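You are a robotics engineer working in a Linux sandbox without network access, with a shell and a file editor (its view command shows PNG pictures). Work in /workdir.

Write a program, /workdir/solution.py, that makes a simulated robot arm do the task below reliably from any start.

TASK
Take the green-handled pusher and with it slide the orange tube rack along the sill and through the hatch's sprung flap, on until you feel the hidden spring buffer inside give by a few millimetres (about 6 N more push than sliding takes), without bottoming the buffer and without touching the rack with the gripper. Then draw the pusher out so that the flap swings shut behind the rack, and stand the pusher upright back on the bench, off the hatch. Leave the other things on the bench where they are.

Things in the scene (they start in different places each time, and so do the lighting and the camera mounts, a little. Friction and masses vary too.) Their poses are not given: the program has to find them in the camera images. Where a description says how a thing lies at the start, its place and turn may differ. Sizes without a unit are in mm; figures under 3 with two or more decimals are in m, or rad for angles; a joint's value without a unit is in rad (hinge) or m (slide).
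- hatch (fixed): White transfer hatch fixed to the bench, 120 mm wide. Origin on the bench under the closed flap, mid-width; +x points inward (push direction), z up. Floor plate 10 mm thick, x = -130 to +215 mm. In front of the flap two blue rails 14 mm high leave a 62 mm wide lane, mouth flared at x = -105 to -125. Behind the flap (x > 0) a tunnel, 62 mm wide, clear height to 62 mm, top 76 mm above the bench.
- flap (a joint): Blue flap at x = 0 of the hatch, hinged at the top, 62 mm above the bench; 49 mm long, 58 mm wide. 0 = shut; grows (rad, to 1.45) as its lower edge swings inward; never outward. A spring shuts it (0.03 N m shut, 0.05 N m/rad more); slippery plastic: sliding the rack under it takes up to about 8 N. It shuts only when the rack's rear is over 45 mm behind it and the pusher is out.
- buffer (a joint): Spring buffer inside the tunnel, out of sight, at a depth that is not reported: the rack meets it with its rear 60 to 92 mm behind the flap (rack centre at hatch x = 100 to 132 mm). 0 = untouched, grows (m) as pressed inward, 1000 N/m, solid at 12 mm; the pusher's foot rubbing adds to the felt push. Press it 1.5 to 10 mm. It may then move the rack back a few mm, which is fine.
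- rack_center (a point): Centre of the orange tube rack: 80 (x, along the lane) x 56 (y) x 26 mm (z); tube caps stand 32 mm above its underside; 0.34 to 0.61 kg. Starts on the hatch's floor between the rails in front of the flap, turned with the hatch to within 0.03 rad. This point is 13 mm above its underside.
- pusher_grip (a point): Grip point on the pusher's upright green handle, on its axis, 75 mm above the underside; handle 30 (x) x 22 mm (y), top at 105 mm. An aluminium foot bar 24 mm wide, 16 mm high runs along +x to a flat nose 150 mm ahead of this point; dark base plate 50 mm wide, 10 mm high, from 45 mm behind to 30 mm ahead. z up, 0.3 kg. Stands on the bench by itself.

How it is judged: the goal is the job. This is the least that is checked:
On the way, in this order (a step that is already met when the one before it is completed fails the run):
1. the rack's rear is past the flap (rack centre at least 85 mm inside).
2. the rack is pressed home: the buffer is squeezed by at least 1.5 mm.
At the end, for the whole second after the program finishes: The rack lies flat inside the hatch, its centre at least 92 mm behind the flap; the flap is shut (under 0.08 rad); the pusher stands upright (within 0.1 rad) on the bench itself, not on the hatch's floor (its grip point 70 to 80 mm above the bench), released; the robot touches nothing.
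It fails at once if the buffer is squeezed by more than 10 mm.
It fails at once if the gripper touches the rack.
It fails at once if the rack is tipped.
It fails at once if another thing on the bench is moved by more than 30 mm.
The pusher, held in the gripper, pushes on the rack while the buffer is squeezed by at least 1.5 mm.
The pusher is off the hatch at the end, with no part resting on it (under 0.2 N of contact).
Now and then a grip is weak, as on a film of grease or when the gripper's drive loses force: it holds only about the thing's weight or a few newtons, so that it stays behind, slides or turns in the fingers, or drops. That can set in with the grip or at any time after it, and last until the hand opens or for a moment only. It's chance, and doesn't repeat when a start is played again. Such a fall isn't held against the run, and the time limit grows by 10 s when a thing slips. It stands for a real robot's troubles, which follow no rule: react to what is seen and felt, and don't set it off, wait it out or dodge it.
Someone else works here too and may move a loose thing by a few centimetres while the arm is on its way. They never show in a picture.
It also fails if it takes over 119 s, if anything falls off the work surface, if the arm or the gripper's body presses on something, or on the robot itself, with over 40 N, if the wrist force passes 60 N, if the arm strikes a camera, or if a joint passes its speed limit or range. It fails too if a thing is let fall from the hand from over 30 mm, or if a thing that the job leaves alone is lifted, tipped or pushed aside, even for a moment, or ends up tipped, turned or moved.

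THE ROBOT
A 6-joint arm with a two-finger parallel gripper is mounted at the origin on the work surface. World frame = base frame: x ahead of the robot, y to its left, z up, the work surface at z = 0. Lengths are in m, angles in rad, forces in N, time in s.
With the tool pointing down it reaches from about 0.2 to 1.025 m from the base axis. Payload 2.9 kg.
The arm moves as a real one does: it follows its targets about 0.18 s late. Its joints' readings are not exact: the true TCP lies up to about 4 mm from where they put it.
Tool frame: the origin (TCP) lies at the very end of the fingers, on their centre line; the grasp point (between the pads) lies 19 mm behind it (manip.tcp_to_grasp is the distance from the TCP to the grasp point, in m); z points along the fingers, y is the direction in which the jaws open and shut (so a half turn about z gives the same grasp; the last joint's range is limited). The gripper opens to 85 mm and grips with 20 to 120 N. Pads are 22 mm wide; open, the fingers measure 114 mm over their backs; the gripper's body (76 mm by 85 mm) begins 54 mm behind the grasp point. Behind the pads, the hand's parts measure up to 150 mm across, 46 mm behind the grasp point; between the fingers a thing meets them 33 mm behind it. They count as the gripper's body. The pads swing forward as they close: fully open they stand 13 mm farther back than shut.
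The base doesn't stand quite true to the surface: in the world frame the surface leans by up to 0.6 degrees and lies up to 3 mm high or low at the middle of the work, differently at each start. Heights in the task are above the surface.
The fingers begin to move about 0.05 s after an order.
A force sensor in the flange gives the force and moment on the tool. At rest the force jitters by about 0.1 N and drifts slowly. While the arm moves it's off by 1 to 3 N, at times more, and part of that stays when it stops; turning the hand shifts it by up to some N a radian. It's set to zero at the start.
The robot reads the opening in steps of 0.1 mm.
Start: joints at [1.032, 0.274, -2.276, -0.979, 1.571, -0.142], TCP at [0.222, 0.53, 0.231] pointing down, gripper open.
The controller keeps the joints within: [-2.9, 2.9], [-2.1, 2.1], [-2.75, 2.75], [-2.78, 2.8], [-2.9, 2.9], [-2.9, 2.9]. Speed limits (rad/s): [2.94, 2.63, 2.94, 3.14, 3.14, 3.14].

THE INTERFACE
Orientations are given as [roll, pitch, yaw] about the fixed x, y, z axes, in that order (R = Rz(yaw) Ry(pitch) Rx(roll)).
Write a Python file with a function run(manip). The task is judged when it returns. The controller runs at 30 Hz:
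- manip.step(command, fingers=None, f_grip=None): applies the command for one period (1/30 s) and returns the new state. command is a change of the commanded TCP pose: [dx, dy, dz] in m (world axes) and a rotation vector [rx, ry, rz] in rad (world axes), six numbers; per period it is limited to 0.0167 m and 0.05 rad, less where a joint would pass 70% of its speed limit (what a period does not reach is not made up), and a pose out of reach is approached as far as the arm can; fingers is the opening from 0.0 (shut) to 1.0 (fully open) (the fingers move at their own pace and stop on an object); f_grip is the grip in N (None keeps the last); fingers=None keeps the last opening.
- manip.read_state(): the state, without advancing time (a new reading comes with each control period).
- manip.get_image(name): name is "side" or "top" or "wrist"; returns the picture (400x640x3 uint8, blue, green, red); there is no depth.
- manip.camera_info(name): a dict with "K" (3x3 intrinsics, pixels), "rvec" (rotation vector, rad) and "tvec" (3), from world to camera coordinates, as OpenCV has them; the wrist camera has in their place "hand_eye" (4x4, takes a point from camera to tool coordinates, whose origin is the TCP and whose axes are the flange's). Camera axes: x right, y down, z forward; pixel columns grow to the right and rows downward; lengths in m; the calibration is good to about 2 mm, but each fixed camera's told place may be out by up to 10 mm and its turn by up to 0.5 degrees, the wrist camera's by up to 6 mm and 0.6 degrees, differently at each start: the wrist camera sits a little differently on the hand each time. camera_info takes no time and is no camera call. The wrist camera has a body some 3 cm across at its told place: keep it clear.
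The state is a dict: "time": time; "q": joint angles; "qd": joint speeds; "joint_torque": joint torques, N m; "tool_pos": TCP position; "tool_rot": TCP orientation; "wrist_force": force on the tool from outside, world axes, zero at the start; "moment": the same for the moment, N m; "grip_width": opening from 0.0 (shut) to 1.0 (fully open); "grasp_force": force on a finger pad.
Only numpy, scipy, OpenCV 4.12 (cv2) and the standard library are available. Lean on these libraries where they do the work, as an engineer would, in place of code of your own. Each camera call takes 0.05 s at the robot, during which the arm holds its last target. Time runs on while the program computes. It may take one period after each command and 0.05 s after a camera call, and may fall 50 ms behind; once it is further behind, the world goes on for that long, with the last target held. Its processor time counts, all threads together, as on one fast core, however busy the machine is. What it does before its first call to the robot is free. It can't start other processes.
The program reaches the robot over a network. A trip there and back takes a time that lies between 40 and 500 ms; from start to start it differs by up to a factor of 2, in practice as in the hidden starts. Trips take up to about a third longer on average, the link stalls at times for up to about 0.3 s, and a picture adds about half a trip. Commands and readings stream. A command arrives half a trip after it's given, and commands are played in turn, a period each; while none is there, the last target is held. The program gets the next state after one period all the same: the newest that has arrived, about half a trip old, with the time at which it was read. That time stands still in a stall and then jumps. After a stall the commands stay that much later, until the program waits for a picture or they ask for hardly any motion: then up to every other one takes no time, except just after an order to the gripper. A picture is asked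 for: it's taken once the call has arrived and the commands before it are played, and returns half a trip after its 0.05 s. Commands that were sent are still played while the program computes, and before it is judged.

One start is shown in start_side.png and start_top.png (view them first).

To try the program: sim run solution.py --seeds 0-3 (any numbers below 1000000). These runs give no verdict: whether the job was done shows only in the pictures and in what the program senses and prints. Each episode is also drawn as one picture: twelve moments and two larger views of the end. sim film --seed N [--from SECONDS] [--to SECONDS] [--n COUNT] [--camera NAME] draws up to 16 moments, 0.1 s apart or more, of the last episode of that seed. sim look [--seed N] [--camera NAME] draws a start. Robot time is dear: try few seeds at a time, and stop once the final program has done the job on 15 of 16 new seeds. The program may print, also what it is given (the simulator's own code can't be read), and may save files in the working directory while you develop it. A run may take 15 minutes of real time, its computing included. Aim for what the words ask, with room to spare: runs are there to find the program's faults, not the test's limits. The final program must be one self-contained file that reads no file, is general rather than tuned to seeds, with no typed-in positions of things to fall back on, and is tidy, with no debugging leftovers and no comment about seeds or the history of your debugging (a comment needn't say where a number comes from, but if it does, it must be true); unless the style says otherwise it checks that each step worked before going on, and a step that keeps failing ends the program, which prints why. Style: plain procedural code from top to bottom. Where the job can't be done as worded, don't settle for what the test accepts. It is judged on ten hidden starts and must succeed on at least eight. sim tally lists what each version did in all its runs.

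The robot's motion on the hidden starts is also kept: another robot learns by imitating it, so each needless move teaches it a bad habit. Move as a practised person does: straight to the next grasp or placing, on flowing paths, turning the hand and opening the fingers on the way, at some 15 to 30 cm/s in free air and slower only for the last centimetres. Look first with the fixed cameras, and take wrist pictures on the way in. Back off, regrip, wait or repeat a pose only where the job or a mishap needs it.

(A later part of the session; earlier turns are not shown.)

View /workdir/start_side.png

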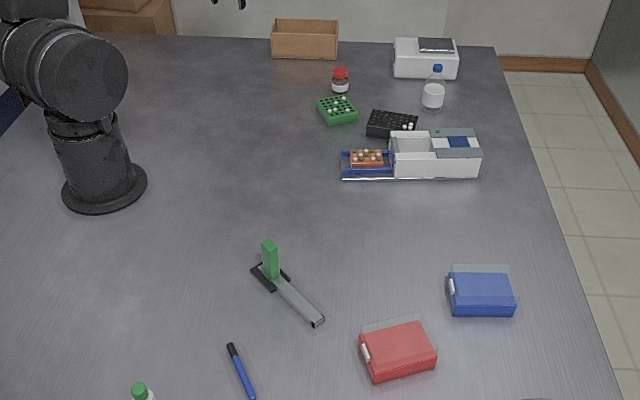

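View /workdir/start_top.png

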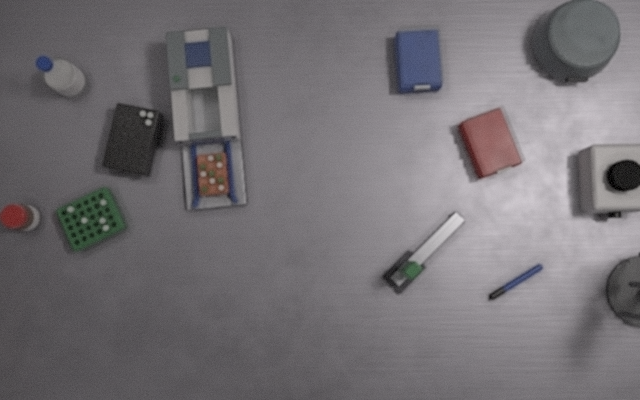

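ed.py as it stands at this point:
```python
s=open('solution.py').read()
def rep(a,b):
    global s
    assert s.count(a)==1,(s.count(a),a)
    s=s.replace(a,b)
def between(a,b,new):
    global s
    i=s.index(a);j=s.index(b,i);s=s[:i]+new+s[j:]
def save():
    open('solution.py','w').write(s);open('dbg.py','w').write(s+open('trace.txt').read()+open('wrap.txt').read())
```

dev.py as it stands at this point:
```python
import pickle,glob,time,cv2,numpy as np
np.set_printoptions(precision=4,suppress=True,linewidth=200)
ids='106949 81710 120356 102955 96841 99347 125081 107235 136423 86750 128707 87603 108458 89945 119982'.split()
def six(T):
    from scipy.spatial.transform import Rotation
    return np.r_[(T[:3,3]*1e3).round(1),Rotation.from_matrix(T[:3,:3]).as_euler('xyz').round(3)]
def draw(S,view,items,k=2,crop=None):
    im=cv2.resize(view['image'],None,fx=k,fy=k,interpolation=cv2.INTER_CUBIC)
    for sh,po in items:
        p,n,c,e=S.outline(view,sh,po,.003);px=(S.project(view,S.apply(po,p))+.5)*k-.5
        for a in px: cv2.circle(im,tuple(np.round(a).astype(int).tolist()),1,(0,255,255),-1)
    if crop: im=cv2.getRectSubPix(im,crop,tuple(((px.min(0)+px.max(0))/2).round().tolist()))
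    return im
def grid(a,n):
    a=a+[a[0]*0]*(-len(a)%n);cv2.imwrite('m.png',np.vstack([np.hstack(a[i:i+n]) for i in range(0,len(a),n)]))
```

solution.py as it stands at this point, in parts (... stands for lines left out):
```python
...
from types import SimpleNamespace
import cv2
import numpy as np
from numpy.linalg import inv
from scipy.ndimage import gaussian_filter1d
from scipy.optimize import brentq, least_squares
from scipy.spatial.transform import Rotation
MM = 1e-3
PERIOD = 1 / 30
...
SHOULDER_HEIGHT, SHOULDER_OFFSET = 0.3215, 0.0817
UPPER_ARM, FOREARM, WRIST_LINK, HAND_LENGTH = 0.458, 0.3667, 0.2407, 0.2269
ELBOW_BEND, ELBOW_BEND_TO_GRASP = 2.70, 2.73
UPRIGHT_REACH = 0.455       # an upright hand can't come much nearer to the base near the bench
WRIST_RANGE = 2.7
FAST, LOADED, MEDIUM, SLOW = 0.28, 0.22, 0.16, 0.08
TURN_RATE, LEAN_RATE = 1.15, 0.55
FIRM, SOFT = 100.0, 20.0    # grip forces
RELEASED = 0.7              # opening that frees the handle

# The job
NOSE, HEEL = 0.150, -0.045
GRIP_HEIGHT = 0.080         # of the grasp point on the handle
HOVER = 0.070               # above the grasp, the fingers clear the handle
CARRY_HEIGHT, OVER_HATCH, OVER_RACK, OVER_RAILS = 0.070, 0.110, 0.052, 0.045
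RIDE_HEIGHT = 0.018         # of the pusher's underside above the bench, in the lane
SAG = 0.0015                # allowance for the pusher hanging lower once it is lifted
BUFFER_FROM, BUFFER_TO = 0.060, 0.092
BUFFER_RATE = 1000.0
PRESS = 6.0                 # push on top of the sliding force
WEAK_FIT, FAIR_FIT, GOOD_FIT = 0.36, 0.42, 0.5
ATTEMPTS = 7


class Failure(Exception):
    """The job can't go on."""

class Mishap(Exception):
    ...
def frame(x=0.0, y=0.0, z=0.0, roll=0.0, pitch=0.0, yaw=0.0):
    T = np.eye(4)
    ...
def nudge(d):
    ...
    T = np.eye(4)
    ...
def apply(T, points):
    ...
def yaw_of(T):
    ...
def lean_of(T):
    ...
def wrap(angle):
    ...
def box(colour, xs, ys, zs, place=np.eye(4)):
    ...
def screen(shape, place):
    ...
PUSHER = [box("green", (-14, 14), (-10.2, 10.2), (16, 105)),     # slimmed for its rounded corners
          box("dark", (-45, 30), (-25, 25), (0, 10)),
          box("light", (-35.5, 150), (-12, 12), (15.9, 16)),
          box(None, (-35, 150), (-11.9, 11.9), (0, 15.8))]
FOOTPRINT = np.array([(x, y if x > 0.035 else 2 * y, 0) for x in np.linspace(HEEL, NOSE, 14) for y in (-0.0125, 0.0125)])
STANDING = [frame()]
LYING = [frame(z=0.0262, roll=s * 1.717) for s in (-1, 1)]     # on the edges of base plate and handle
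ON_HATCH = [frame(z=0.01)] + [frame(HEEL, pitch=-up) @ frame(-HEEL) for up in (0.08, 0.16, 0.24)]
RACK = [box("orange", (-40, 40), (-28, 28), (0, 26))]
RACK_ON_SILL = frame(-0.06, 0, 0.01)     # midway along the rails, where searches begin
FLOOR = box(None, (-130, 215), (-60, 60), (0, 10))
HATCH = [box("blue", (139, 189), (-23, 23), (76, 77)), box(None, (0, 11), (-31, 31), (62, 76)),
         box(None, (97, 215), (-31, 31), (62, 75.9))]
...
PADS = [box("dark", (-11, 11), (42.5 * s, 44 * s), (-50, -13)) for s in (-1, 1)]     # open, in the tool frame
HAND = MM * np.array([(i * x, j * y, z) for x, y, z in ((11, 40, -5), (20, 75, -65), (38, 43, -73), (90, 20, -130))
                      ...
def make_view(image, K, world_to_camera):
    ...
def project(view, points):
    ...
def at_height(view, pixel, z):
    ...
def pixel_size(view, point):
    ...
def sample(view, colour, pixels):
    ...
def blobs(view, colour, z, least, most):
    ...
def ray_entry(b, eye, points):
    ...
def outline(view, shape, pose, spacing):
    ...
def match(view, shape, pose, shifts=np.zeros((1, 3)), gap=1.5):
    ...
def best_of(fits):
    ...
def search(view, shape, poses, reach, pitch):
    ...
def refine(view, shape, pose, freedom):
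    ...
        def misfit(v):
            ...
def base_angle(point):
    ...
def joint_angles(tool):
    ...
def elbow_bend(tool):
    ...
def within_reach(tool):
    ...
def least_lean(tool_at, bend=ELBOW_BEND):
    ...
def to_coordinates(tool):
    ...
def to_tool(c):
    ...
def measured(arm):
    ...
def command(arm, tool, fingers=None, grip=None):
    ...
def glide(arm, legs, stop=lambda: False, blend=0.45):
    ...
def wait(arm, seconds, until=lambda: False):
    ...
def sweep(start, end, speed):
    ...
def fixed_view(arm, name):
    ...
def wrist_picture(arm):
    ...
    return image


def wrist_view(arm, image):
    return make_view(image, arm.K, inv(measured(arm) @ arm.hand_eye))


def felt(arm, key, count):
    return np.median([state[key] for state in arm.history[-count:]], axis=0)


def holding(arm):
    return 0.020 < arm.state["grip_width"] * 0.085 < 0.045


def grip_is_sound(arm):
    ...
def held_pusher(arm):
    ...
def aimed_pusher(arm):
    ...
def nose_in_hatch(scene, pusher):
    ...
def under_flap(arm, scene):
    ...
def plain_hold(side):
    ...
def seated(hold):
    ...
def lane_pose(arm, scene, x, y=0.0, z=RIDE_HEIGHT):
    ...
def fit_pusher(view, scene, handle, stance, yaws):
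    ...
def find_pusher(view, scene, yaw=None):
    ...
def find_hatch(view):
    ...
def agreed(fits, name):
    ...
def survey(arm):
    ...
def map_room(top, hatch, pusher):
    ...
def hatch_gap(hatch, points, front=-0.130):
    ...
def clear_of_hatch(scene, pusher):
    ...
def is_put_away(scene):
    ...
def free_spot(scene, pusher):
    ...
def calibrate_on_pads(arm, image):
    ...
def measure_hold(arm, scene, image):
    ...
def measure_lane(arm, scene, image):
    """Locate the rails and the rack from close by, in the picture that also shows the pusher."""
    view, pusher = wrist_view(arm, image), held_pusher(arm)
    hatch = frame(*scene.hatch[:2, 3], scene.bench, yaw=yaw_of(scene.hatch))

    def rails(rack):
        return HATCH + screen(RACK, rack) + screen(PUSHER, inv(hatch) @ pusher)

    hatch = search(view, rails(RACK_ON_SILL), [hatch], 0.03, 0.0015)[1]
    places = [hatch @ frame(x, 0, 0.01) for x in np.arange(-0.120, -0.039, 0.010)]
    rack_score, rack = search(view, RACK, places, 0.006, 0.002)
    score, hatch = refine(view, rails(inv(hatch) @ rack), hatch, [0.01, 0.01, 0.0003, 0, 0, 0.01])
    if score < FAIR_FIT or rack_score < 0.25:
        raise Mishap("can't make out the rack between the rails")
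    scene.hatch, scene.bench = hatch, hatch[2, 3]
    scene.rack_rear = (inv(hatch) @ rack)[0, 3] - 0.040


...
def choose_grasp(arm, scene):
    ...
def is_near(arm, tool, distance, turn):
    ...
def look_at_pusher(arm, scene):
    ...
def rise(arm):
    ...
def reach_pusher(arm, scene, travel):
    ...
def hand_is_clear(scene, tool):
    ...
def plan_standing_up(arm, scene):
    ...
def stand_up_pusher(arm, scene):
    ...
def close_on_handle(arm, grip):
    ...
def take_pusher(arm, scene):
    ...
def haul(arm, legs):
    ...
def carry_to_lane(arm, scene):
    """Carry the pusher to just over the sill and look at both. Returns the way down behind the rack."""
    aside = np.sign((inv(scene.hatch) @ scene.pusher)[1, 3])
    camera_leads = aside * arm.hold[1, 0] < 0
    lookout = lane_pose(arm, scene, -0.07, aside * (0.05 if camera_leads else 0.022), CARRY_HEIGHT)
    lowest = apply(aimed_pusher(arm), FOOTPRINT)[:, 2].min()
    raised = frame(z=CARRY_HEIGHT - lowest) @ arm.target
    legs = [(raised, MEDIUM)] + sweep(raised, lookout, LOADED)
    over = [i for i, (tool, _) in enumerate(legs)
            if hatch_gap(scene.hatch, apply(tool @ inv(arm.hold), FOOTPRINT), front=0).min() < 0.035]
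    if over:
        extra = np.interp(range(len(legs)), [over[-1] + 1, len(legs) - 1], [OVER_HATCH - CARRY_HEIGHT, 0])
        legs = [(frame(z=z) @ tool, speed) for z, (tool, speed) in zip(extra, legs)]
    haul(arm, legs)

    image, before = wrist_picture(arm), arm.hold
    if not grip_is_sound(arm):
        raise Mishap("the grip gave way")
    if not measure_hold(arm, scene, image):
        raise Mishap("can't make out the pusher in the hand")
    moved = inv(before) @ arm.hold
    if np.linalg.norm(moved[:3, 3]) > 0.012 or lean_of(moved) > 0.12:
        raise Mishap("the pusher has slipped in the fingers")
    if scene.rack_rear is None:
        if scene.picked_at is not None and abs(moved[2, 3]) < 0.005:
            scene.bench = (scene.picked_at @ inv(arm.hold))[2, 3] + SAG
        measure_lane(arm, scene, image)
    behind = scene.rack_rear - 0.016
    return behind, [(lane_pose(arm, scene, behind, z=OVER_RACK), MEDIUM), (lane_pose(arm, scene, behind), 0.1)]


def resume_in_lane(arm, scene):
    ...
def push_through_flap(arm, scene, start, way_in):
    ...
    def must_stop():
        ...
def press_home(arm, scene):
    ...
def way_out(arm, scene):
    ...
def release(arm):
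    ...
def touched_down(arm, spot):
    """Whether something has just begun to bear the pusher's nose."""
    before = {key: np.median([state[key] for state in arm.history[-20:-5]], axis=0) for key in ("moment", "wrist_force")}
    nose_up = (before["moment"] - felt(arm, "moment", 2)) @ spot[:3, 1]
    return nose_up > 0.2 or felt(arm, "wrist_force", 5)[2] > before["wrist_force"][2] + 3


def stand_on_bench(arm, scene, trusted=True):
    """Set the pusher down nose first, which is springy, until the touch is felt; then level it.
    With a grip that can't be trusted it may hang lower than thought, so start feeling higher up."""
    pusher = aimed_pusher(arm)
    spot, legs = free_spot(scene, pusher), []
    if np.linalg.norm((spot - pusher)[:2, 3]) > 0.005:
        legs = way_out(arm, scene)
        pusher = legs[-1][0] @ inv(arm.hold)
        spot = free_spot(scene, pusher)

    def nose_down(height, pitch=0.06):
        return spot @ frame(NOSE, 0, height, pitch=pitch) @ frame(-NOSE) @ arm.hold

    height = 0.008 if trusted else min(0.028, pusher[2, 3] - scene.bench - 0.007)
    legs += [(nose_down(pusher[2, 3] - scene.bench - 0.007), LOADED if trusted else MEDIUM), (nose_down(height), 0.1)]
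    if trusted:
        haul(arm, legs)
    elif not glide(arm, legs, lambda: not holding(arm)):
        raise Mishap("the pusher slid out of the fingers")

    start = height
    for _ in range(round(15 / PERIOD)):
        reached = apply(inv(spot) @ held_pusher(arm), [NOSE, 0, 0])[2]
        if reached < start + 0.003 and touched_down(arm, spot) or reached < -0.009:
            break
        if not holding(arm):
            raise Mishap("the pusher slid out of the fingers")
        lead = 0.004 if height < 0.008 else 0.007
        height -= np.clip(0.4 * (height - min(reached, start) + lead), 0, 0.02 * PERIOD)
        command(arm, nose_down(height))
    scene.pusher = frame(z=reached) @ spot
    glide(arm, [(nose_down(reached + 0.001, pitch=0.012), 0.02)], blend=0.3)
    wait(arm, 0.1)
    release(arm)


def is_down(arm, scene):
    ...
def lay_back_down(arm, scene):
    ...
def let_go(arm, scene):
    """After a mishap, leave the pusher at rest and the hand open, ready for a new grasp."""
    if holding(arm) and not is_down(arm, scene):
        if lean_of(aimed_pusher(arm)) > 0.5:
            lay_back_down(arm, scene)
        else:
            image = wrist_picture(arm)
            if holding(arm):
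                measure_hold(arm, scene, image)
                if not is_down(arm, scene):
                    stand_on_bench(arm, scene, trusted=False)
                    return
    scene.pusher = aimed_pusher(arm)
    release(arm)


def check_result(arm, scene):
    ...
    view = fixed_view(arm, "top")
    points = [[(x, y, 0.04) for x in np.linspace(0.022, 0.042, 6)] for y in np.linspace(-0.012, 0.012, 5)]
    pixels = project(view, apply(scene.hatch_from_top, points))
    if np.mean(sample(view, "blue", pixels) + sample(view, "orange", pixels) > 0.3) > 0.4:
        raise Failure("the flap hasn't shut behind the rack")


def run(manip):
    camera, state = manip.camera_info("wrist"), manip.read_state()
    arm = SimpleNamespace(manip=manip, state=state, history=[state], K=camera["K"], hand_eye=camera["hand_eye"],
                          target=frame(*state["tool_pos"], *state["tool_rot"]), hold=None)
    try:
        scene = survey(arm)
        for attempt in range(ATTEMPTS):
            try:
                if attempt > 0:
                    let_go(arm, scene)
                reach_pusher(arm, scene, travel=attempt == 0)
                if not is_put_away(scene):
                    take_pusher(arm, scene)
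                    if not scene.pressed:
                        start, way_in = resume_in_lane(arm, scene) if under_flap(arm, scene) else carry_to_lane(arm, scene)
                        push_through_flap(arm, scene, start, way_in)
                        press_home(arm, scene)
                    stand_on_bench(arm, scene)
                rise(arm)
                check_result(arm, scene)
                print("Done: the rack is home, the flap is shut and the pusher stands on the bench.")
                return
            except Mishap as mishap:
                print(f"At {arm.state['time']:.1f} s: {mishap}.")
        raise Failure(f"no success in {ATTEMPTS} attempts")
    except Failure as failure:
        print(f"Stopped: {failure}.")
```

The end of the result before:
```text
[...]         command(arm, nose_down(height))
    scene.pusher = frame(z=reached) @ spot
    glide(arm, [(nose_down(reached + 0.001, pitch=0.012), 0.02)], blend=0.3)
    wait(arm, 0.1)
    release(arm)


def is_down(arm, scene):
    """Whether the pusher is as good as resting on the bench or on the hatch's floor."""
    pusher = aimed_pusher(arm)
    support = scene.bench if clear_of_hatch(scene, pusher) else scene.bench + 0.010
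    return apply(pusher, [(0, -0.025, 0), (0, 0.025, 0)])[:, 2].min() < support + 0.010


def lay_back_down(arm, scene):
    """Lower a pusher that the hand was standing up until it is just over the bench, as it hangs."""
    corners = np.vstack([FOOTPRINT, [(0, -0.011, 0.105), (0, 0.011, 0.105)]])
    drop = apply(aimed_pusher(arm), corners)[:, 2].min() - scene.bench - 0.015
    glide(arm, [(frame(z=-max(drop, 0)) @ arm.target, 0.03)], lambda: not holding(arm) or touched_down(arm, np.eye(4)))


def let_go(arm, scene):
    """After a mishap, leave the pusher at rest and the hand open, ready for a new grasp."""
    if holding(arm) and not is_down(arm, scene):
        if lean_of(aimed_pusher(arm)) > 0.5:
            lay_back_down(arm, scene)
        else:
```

```bash
cd /workdir; python3 - <<'E'
from ed import *
between("SAG = ","BUFFER_FROM, BUFFER_TO","");rep("[2, 3] + SAG","[2, 3]")
rep("RIDE_HEIGHT = 0.018","RIDE_HEIGHT = 0.019")
rep("if score < FAIR_FIT or rack_score < 0.25:","if min(score, rack_score) < 0.28:")
rep('''    scene.pusher = aimed_pusher(arm)
    release(arm)''','''    scene.pusher = aimed_pusher(arm)
    wait(arm, 0.15)
    release(arm)''')
between("    before = {key: np.median","\n\ndef stand_on_bench",'''    before = arm.history[-20:-5]
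    moment = felt(arm, "moment", 2) - np.median([state["moment"] for state in before], axis=0)
    force = felt(arm, "wrist_force", 5) - np.median([state["wrist_force"] for state in before], axis=0)
    return moment @ spot[:3, 1] < -0.2 or force[2] > 3
''')
rep("if reached < start + 0.003 and touched_down(arm, spot) or","if (reached < start + 0.003 and touched_down(arm, spot)) or")
rep('''def felt(arm, key, count):
''','''def felt(arm, key, count):
    """The median of the latest readings."""
''')
rep('''def run(manip):''','''def do_job(arm, scene, travel):
    """The job from wherever it has got to, beginning with an open hand."""
    reach_pusher(arm, scene, travel)
    if not is_put_away(scene):
        take_pusher(arm, scene)
        if not scene.pressed:
            start, way_in = resume_in_lane(arm, scene) if under_flap(arm, scene) else carry_to_lane(arm, scene)
            push_through_flap(arm, scene, start, way_in)
            press_home(arm, scene)
        stand_on_bench(arm, scene)
    rise(arm)
    check_result(arm, scene)


def run(manip):''')
between("                reach_pusher(arm, scene, travel=attempt",'                print("Done',"                do_job(arm, scene, travel=attempt == 0)\n")
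rep("PRESS = 6.0                 # push on top of the sliding force","PRESS = 6.0                 # N on top of the sliding force")
rep("BUFFER_FROM, BUFFER_TO = 0.060, 0.092","BUFFER_FROM, BUFFER_TO = 0.060, 0.092     # where the rack's rear can be when it meets the buffer")
rep("= 0.36, 0.42, 0.5","= 0.36, 0.42, 0.5     # outline scores")
save()
E
awk 'length>120' solution.py; sim run solution.py --seeds 100-105
```

```text
FOOTPRINT = np.array([(x, y if x > 0.035 else 2 * y, 0) for x in np.linspace(HEEL, NOSE, 14) for y in (-0.0125, 0.0125)])
seed 100: ran (27.98 s, 0.61 s of it while the program computed)
  peaks (forces smoothed over 0.04 s; joint_speed as a share of its limit): {'wrist_N': 20.39, 'joint_speed': 0.36}
  printed:
    Buffer felt: 4.7 N over sliding, the rack's rear 96 mm inside.
    Done: the rack is home, the flap is shut and the pusher stands on the bench.
seed 101: ran (25.94 s, 0.91 s of it while the program computed)
  peaks (forces smoothed over 0.04 s; joint_speed as a share of its limit): {'wrist_N': 21.22, 'joint_speed': 0.5}
  printed:
    Buffer felt: 4.4 N over sliding, the rack's rear 74 mm inside.
    Done: the rack is home, the flap is shut and the pusher stands on the bench.
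seed 102: ran (25.8 s, 0.57 s of it while the program computed)
  peaks (forces smoothed over 0.04 s; joint_speed as a share of its limit): {'wrist_N': 12.43, 'joint_speed': 0.27}; upsets: ['pusher was moved 26 mm at 4.0 s']
  printed:
    Buffer felt: 4.8 N over sliding, the rack's rear 86 mm inside.
    Done: the rack is home, the flap is shut and the pusher stands on the bench.
seed 103: ran (28.51 s, 0.87 s of it while the program computed)
  peaks (forces smoothed over 0.04 s; joint_speed as a share of its limit): {'wrist_N': 20.18, 'joint_speed': 0.26}; upsets: ['pusher was moved 18 mm at 4.9 s']
  printed:
    Buffer felt: 4.9 N over sliding, the rack's rear 90 mm inside.
    Done: the rack is home, the flap is shut and the pusher stands on the bench.
seed 104: ran (24.97 s, 0.59 s of it while the program computed)
  peaks (forces smoothed over 0.04 s; joint_speed as a share of its limit): {'wrist_N': 20.68, 'joint_speed': 0.21}
  printed:
    Buffer felt: 4.7 N over sliding, the rack's rear 68 mm inside.
    Done: the rack is home, the flap is shut and the pusher stands on the bench.
seed 105: ran (26.93 s, 0.58 s of it while the program computed)
  peaks (forces smoothed over 0.04 s; joint_speed as a share of its limit): {'wrist_N': 21.55, 'joint_speed': 0.27}; upsets: ['pusher was moved 29 mm at 4.4 s']
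  printed:
    Buffer felt: 4.8 N over sliding, the rack's rear 77 mm inside.
    Done: the rack is home, the flap is shut and the pusher stands on the bench.
seed 100 drawn, picture: /workdir/pics/film_43_100.png
seed 101 drawn, picture: /workdir/pics/film_43_101.png
seed 102 drawn, picture: /workdir/pics/film_43_102.png
seed 103 drawn, picture: /workdir/pics/film_43_103.png
seed 104 drawn, picture: /workdir/pics/film_43_104.png
seed 105 drawn, picture: /workdir/pics/film_43_105.png
6 run
```

```bash
cd /workdir; sim run solution.py --seeds 106-115 | grep -v -e drawn -e printed; sim tally | tail -3; python3 -c "
from dev import *
A=[]
for s in range(100,116):
    im=cv2.imread(glob.glob(f'pics/film_*_{s}.png')[0])[675:];a=cv2.resize(np.hstack([im[:,:600],im[:,620:1020]]),None,fx=.64,fy=.64,interpolation=cv2.INTER_AREA);cv2.putText(a,str(s),(5,40),0,.7,(0,255,255),2);A.append(a)
grid(A,3)"
```

View /workdir/m.png

```text
seed 106: ran (45.28 s, 1.88 s of it while the program computed)
  peaks (forces smoothed over 0.04 s; joint_speed as a share of its limit): {'wrist_N': 15.44, 'joint_speed': 0.42}
    Buffer felt: 5.4 N over sliding, the rack's rear 93 mm inside.
    At 27.4 s: the pusher isn't standing on the bare bench.
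    Stopped: can't get the hand over the pusher.
seed 107: ran (27.96 s, 0.79 s of it while the program computed)
  peaks (forces smoothed over 0.04 s; joint_speed as a share of its limit): {'wrist_N': 18.01, 'joint_speed': 0.3}
    Buffer felt: 5.4 N over sliding, the rack's rear 81 mm inside.
    Done: the rack is home, the flap is shut and the pusher stands on the bench.
seed 108: ran (26.15 s, 0.65 s of it while the program computed)
  peaks (forces smoothed over 0.04 s; joint_speed as a share of its limit): {'wrist_N': 16.14, 'joint_speed': 0.42}; upsets: ['pusher was moved 27 mm at 4.5 s']
    Buffer felt: 4.8 N over sliding, the rack's rear 71 mm inside.
    Done: the rack is home, the flap is shut and the pusher stands on the bench.
seed 109: ran (25.93 s, 0.69 s of it while the program computed)
  peaks (forces smoothed over 0.04 s; joint_speed as a share of its limit): {'wrist_N': 20.12, 'joint_speed': 0.29}
    Buffer felt: 4.7 N over sliding, the rack's rear 85 mm inside.
    Done: the rack is home, the flap is shut and the pusher stands on the bench.
seed 110: ran (26.04 s, 0.82 s of it while the program computed)
  peaks (forces smoothed over 0.04 s; joint_speed as a share of its limit): {'wrist_N': 14.7, 'joint_speed': 0.37}
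    Buffer felt: 4.8 N over sliding, the rack's rear 71 mm inside.
    Done: the rack is home, the flap is shut and the pusher stands on the bench.
seed 111: ran (25.8 s, 0.69 s of it while the program computed)
  peaks (forces smoothed over 0.04 s; joint_speed as a share of its limit): {'wrist_N': 12.98, 'joint_speed': 0.26}
    Buffer felt: 5.0 N over sliding, the rack's rear 90 mm inside.
    Done: the rack is home, the flap is shut and the pusher stands on the bench.
seed 112: ran (24.36 s, 0.74 s of it while the program computed)
  peaks (forces smoothed over 0.04 s; joint_speed as a share of its limit): {'wrist_N': 13.24, 'joint_speed': 0.24}
    Buffer felt: 4.8 N over sliding, the rack's rear 67 mm inside.
    Done: the rack is home, the flap is shut and the pusher stands on the bench.
seed 113: ran (25.96 s, 0.76 s of it while the program computed)
  peaks (forces smoothed over 0.04 s; joint_speed as a share of its limit): {'wrist_N': 12.9, 'joint_speed': 0.27}
    Buffer felt: 4.5 N over sliding, the rack's rear 72 mm inside.
    Done: the rack is home, the flap is shut and the pusher stands on the bench.
seed 114: ran (25.68 s, 0.71 s of it while the program computed)
  peaks (forces smoothed over 0.04 s; joint_speed as a share of its limit): {'wrist_N': 14.24, 'joint_speed': 0.42}
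    Buffer felt: 4.7 N over sliding, the rack's rear 83 mm inside.
    Done: the rack is home, the flap is shut and the pusher stands on the bench.
seed 115: ran (37.75 s, 0.82 s of it while the program computed)
  peaks (forces smoothed over 0.04 s; joint_speed as a share of its limit): {'wrist_N': 19.75, 'joint_speed': 0.27}
    At 8.6 s: the grip gave way.
    At 13.0 s: the grip gave way.
    Buffer felt: 4.9 N over sliding, the rack's rear 63 mm inside.
    Done: the rack is home, the flap is shut and the pusher stands on the bench.
10 run
version 9, inj.py: 2 runs, on seeds 13-14; peak wrist force 20 N, highest fall 3 mm, largest shift of a thing to be left alone 1 mm
version 10, inj.py: 2 runs, on seeds 13-14; peak wrist force 20 N, highest fall 1 mm, largest shift of a thing to be left alone 0 mm
version 11, solution.py as it stands: 16 runs, on seeds 100-115; peak wrist force 22 N, highest fall 1 mm, largest shift of a thing to be left alone 0 mm
```

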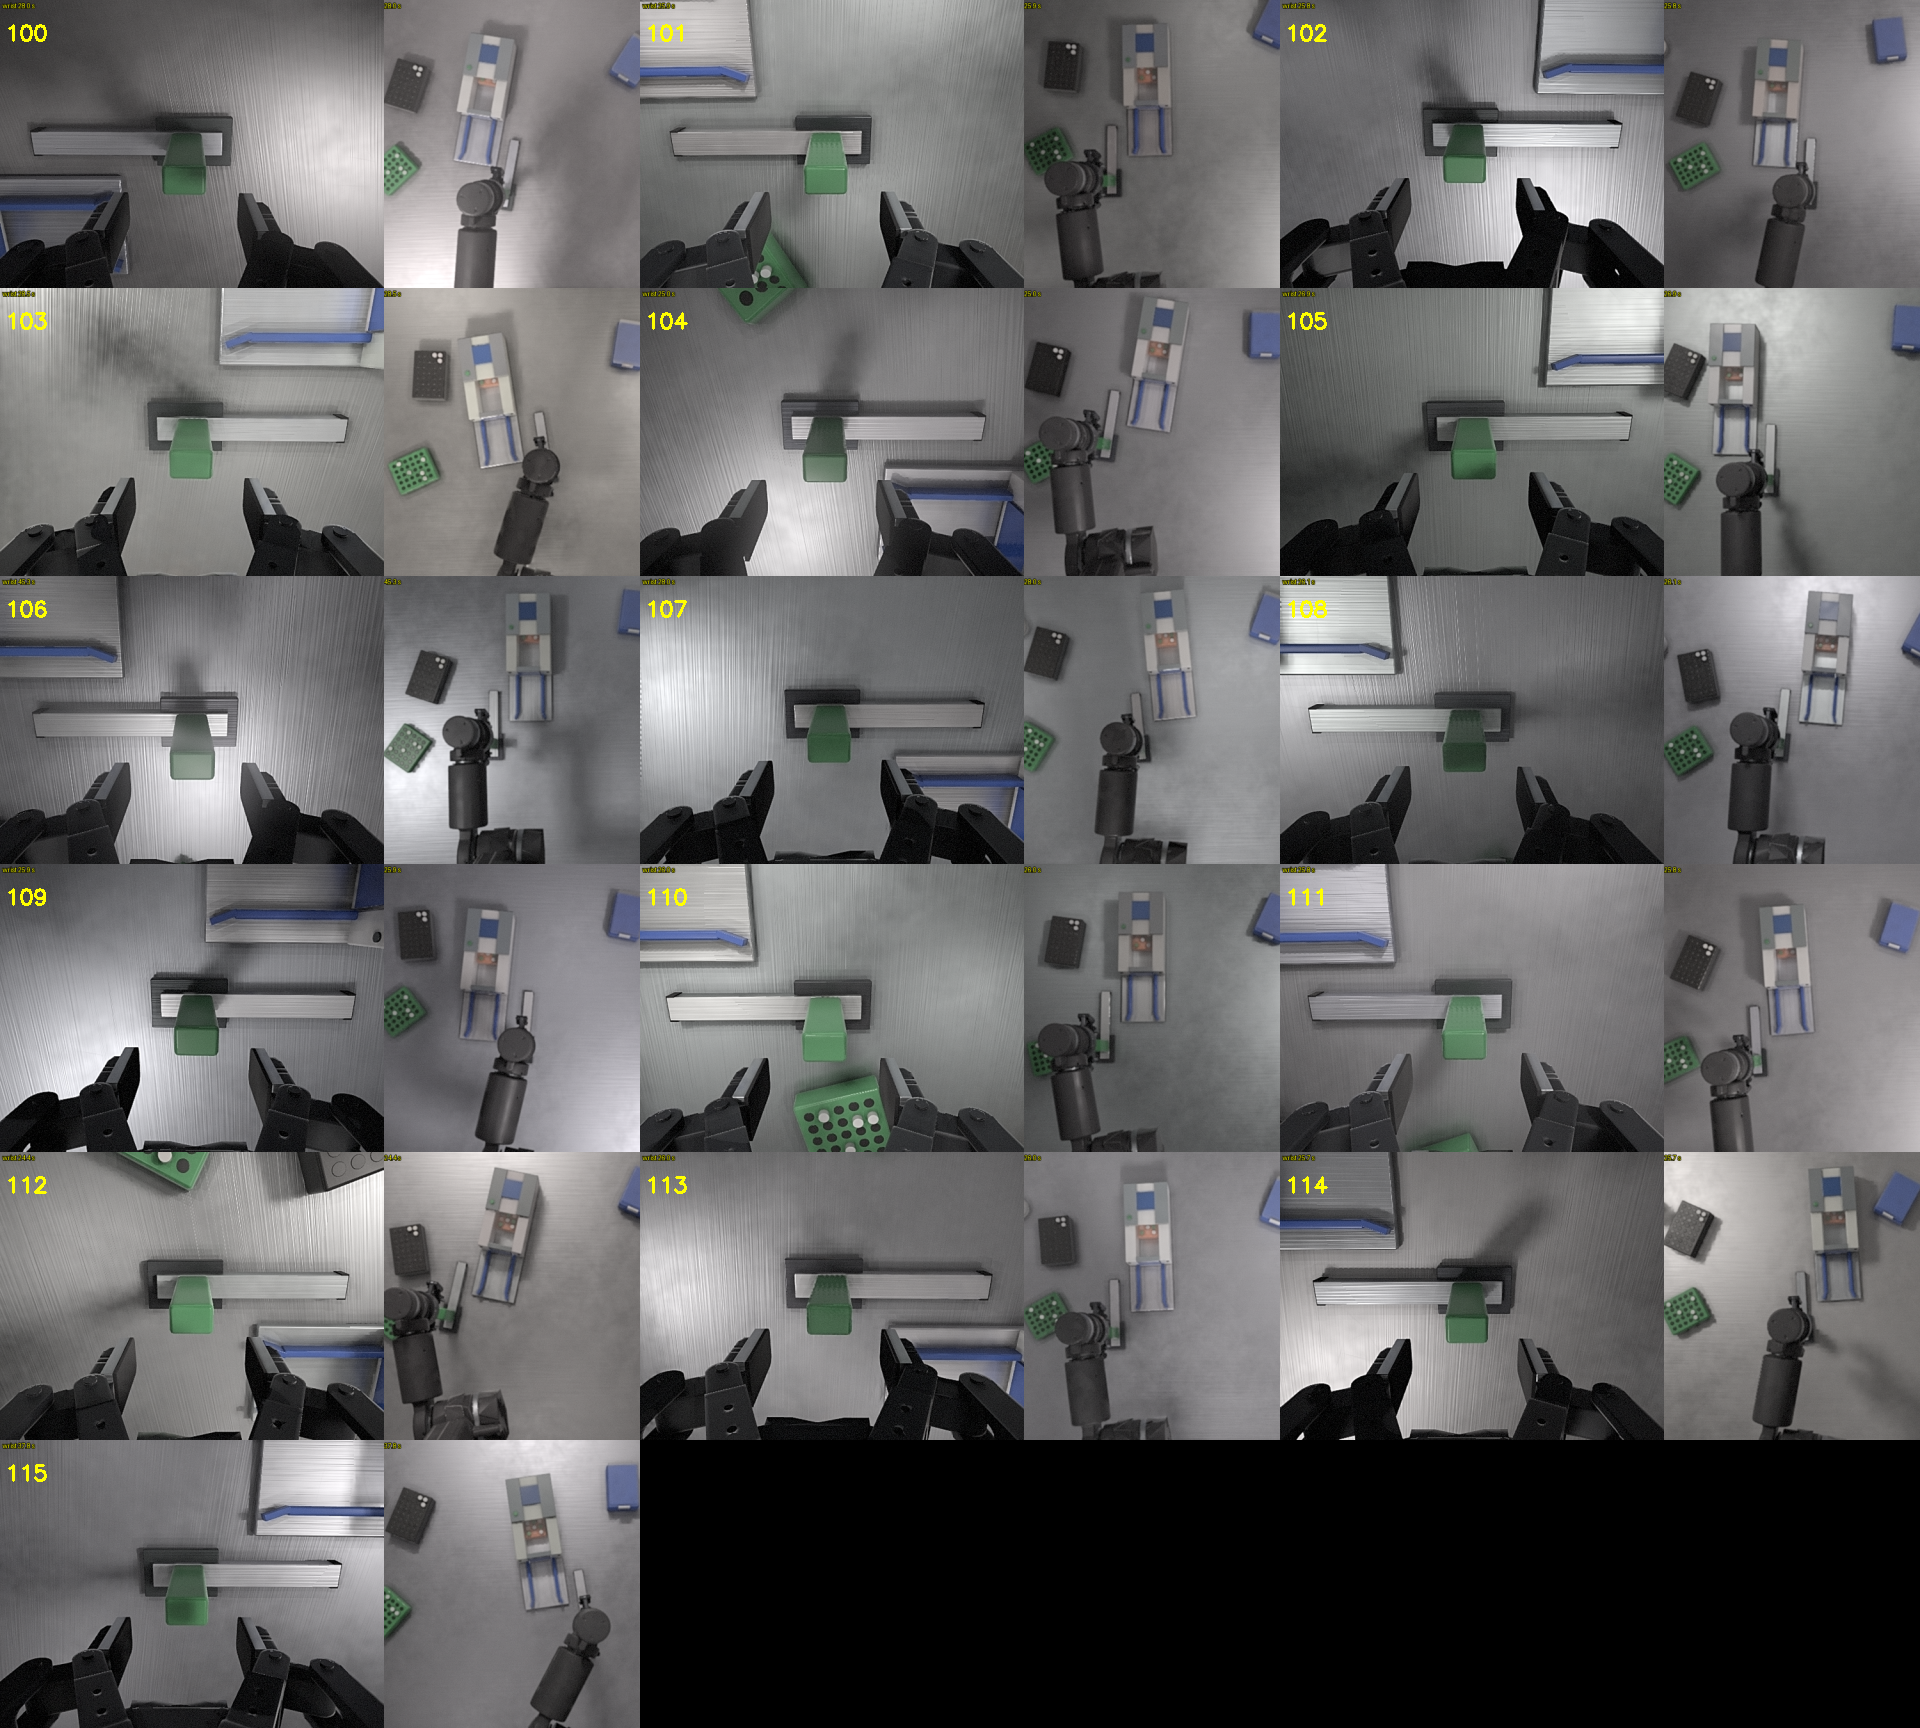

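```bash
cd /workdir; grep -n -i -E "seed|debug|open\(|pickle|imread|imwrite|TODO" solution.py; grep -n -E "^(import|from)|print\(" solution.py; mkdir -p scratch; mv probe?.py t?.py e1.py exp.py vis.py mot.py job.py head.py ed.py dev.py dbg.py inj.py plot.py *.txt m.png p.png d scratch/; ls; sim tally | tail -1
```

```text
7:from types import SimpleNamespace
9:import cv2
10:import numpy as np
11:from numpy.linalg import inv
12:from scipy.ndimage import gaussian_filter1d
13:from scipy.optimize import brentq, least_squares
14:from scipy.spatial.transform import Rotation
711:    print("The pusher has fallen over: standing it up.")
815:                print(f"Buffer felt: {extra:.1f} N over sliding, the rack's rear {depth / MM:.0f} mm inside.")
953:                print("Done: the rack is home, the flap is shut and the pusher stands on the bench.")
956:                print(f"At {arm.state['time']:.1f} s: {mishap}.")
959:        print(f"Stopped: {failure}.")
pics
scratch
solution.py
start_side.png
start_top.png
version 11, solution.py as it stands: 16 runs, on seeds 100-115; peak wrist force 22 N, highest fall 1 mm, largest shift of a thing to be left alone 0 mm
```

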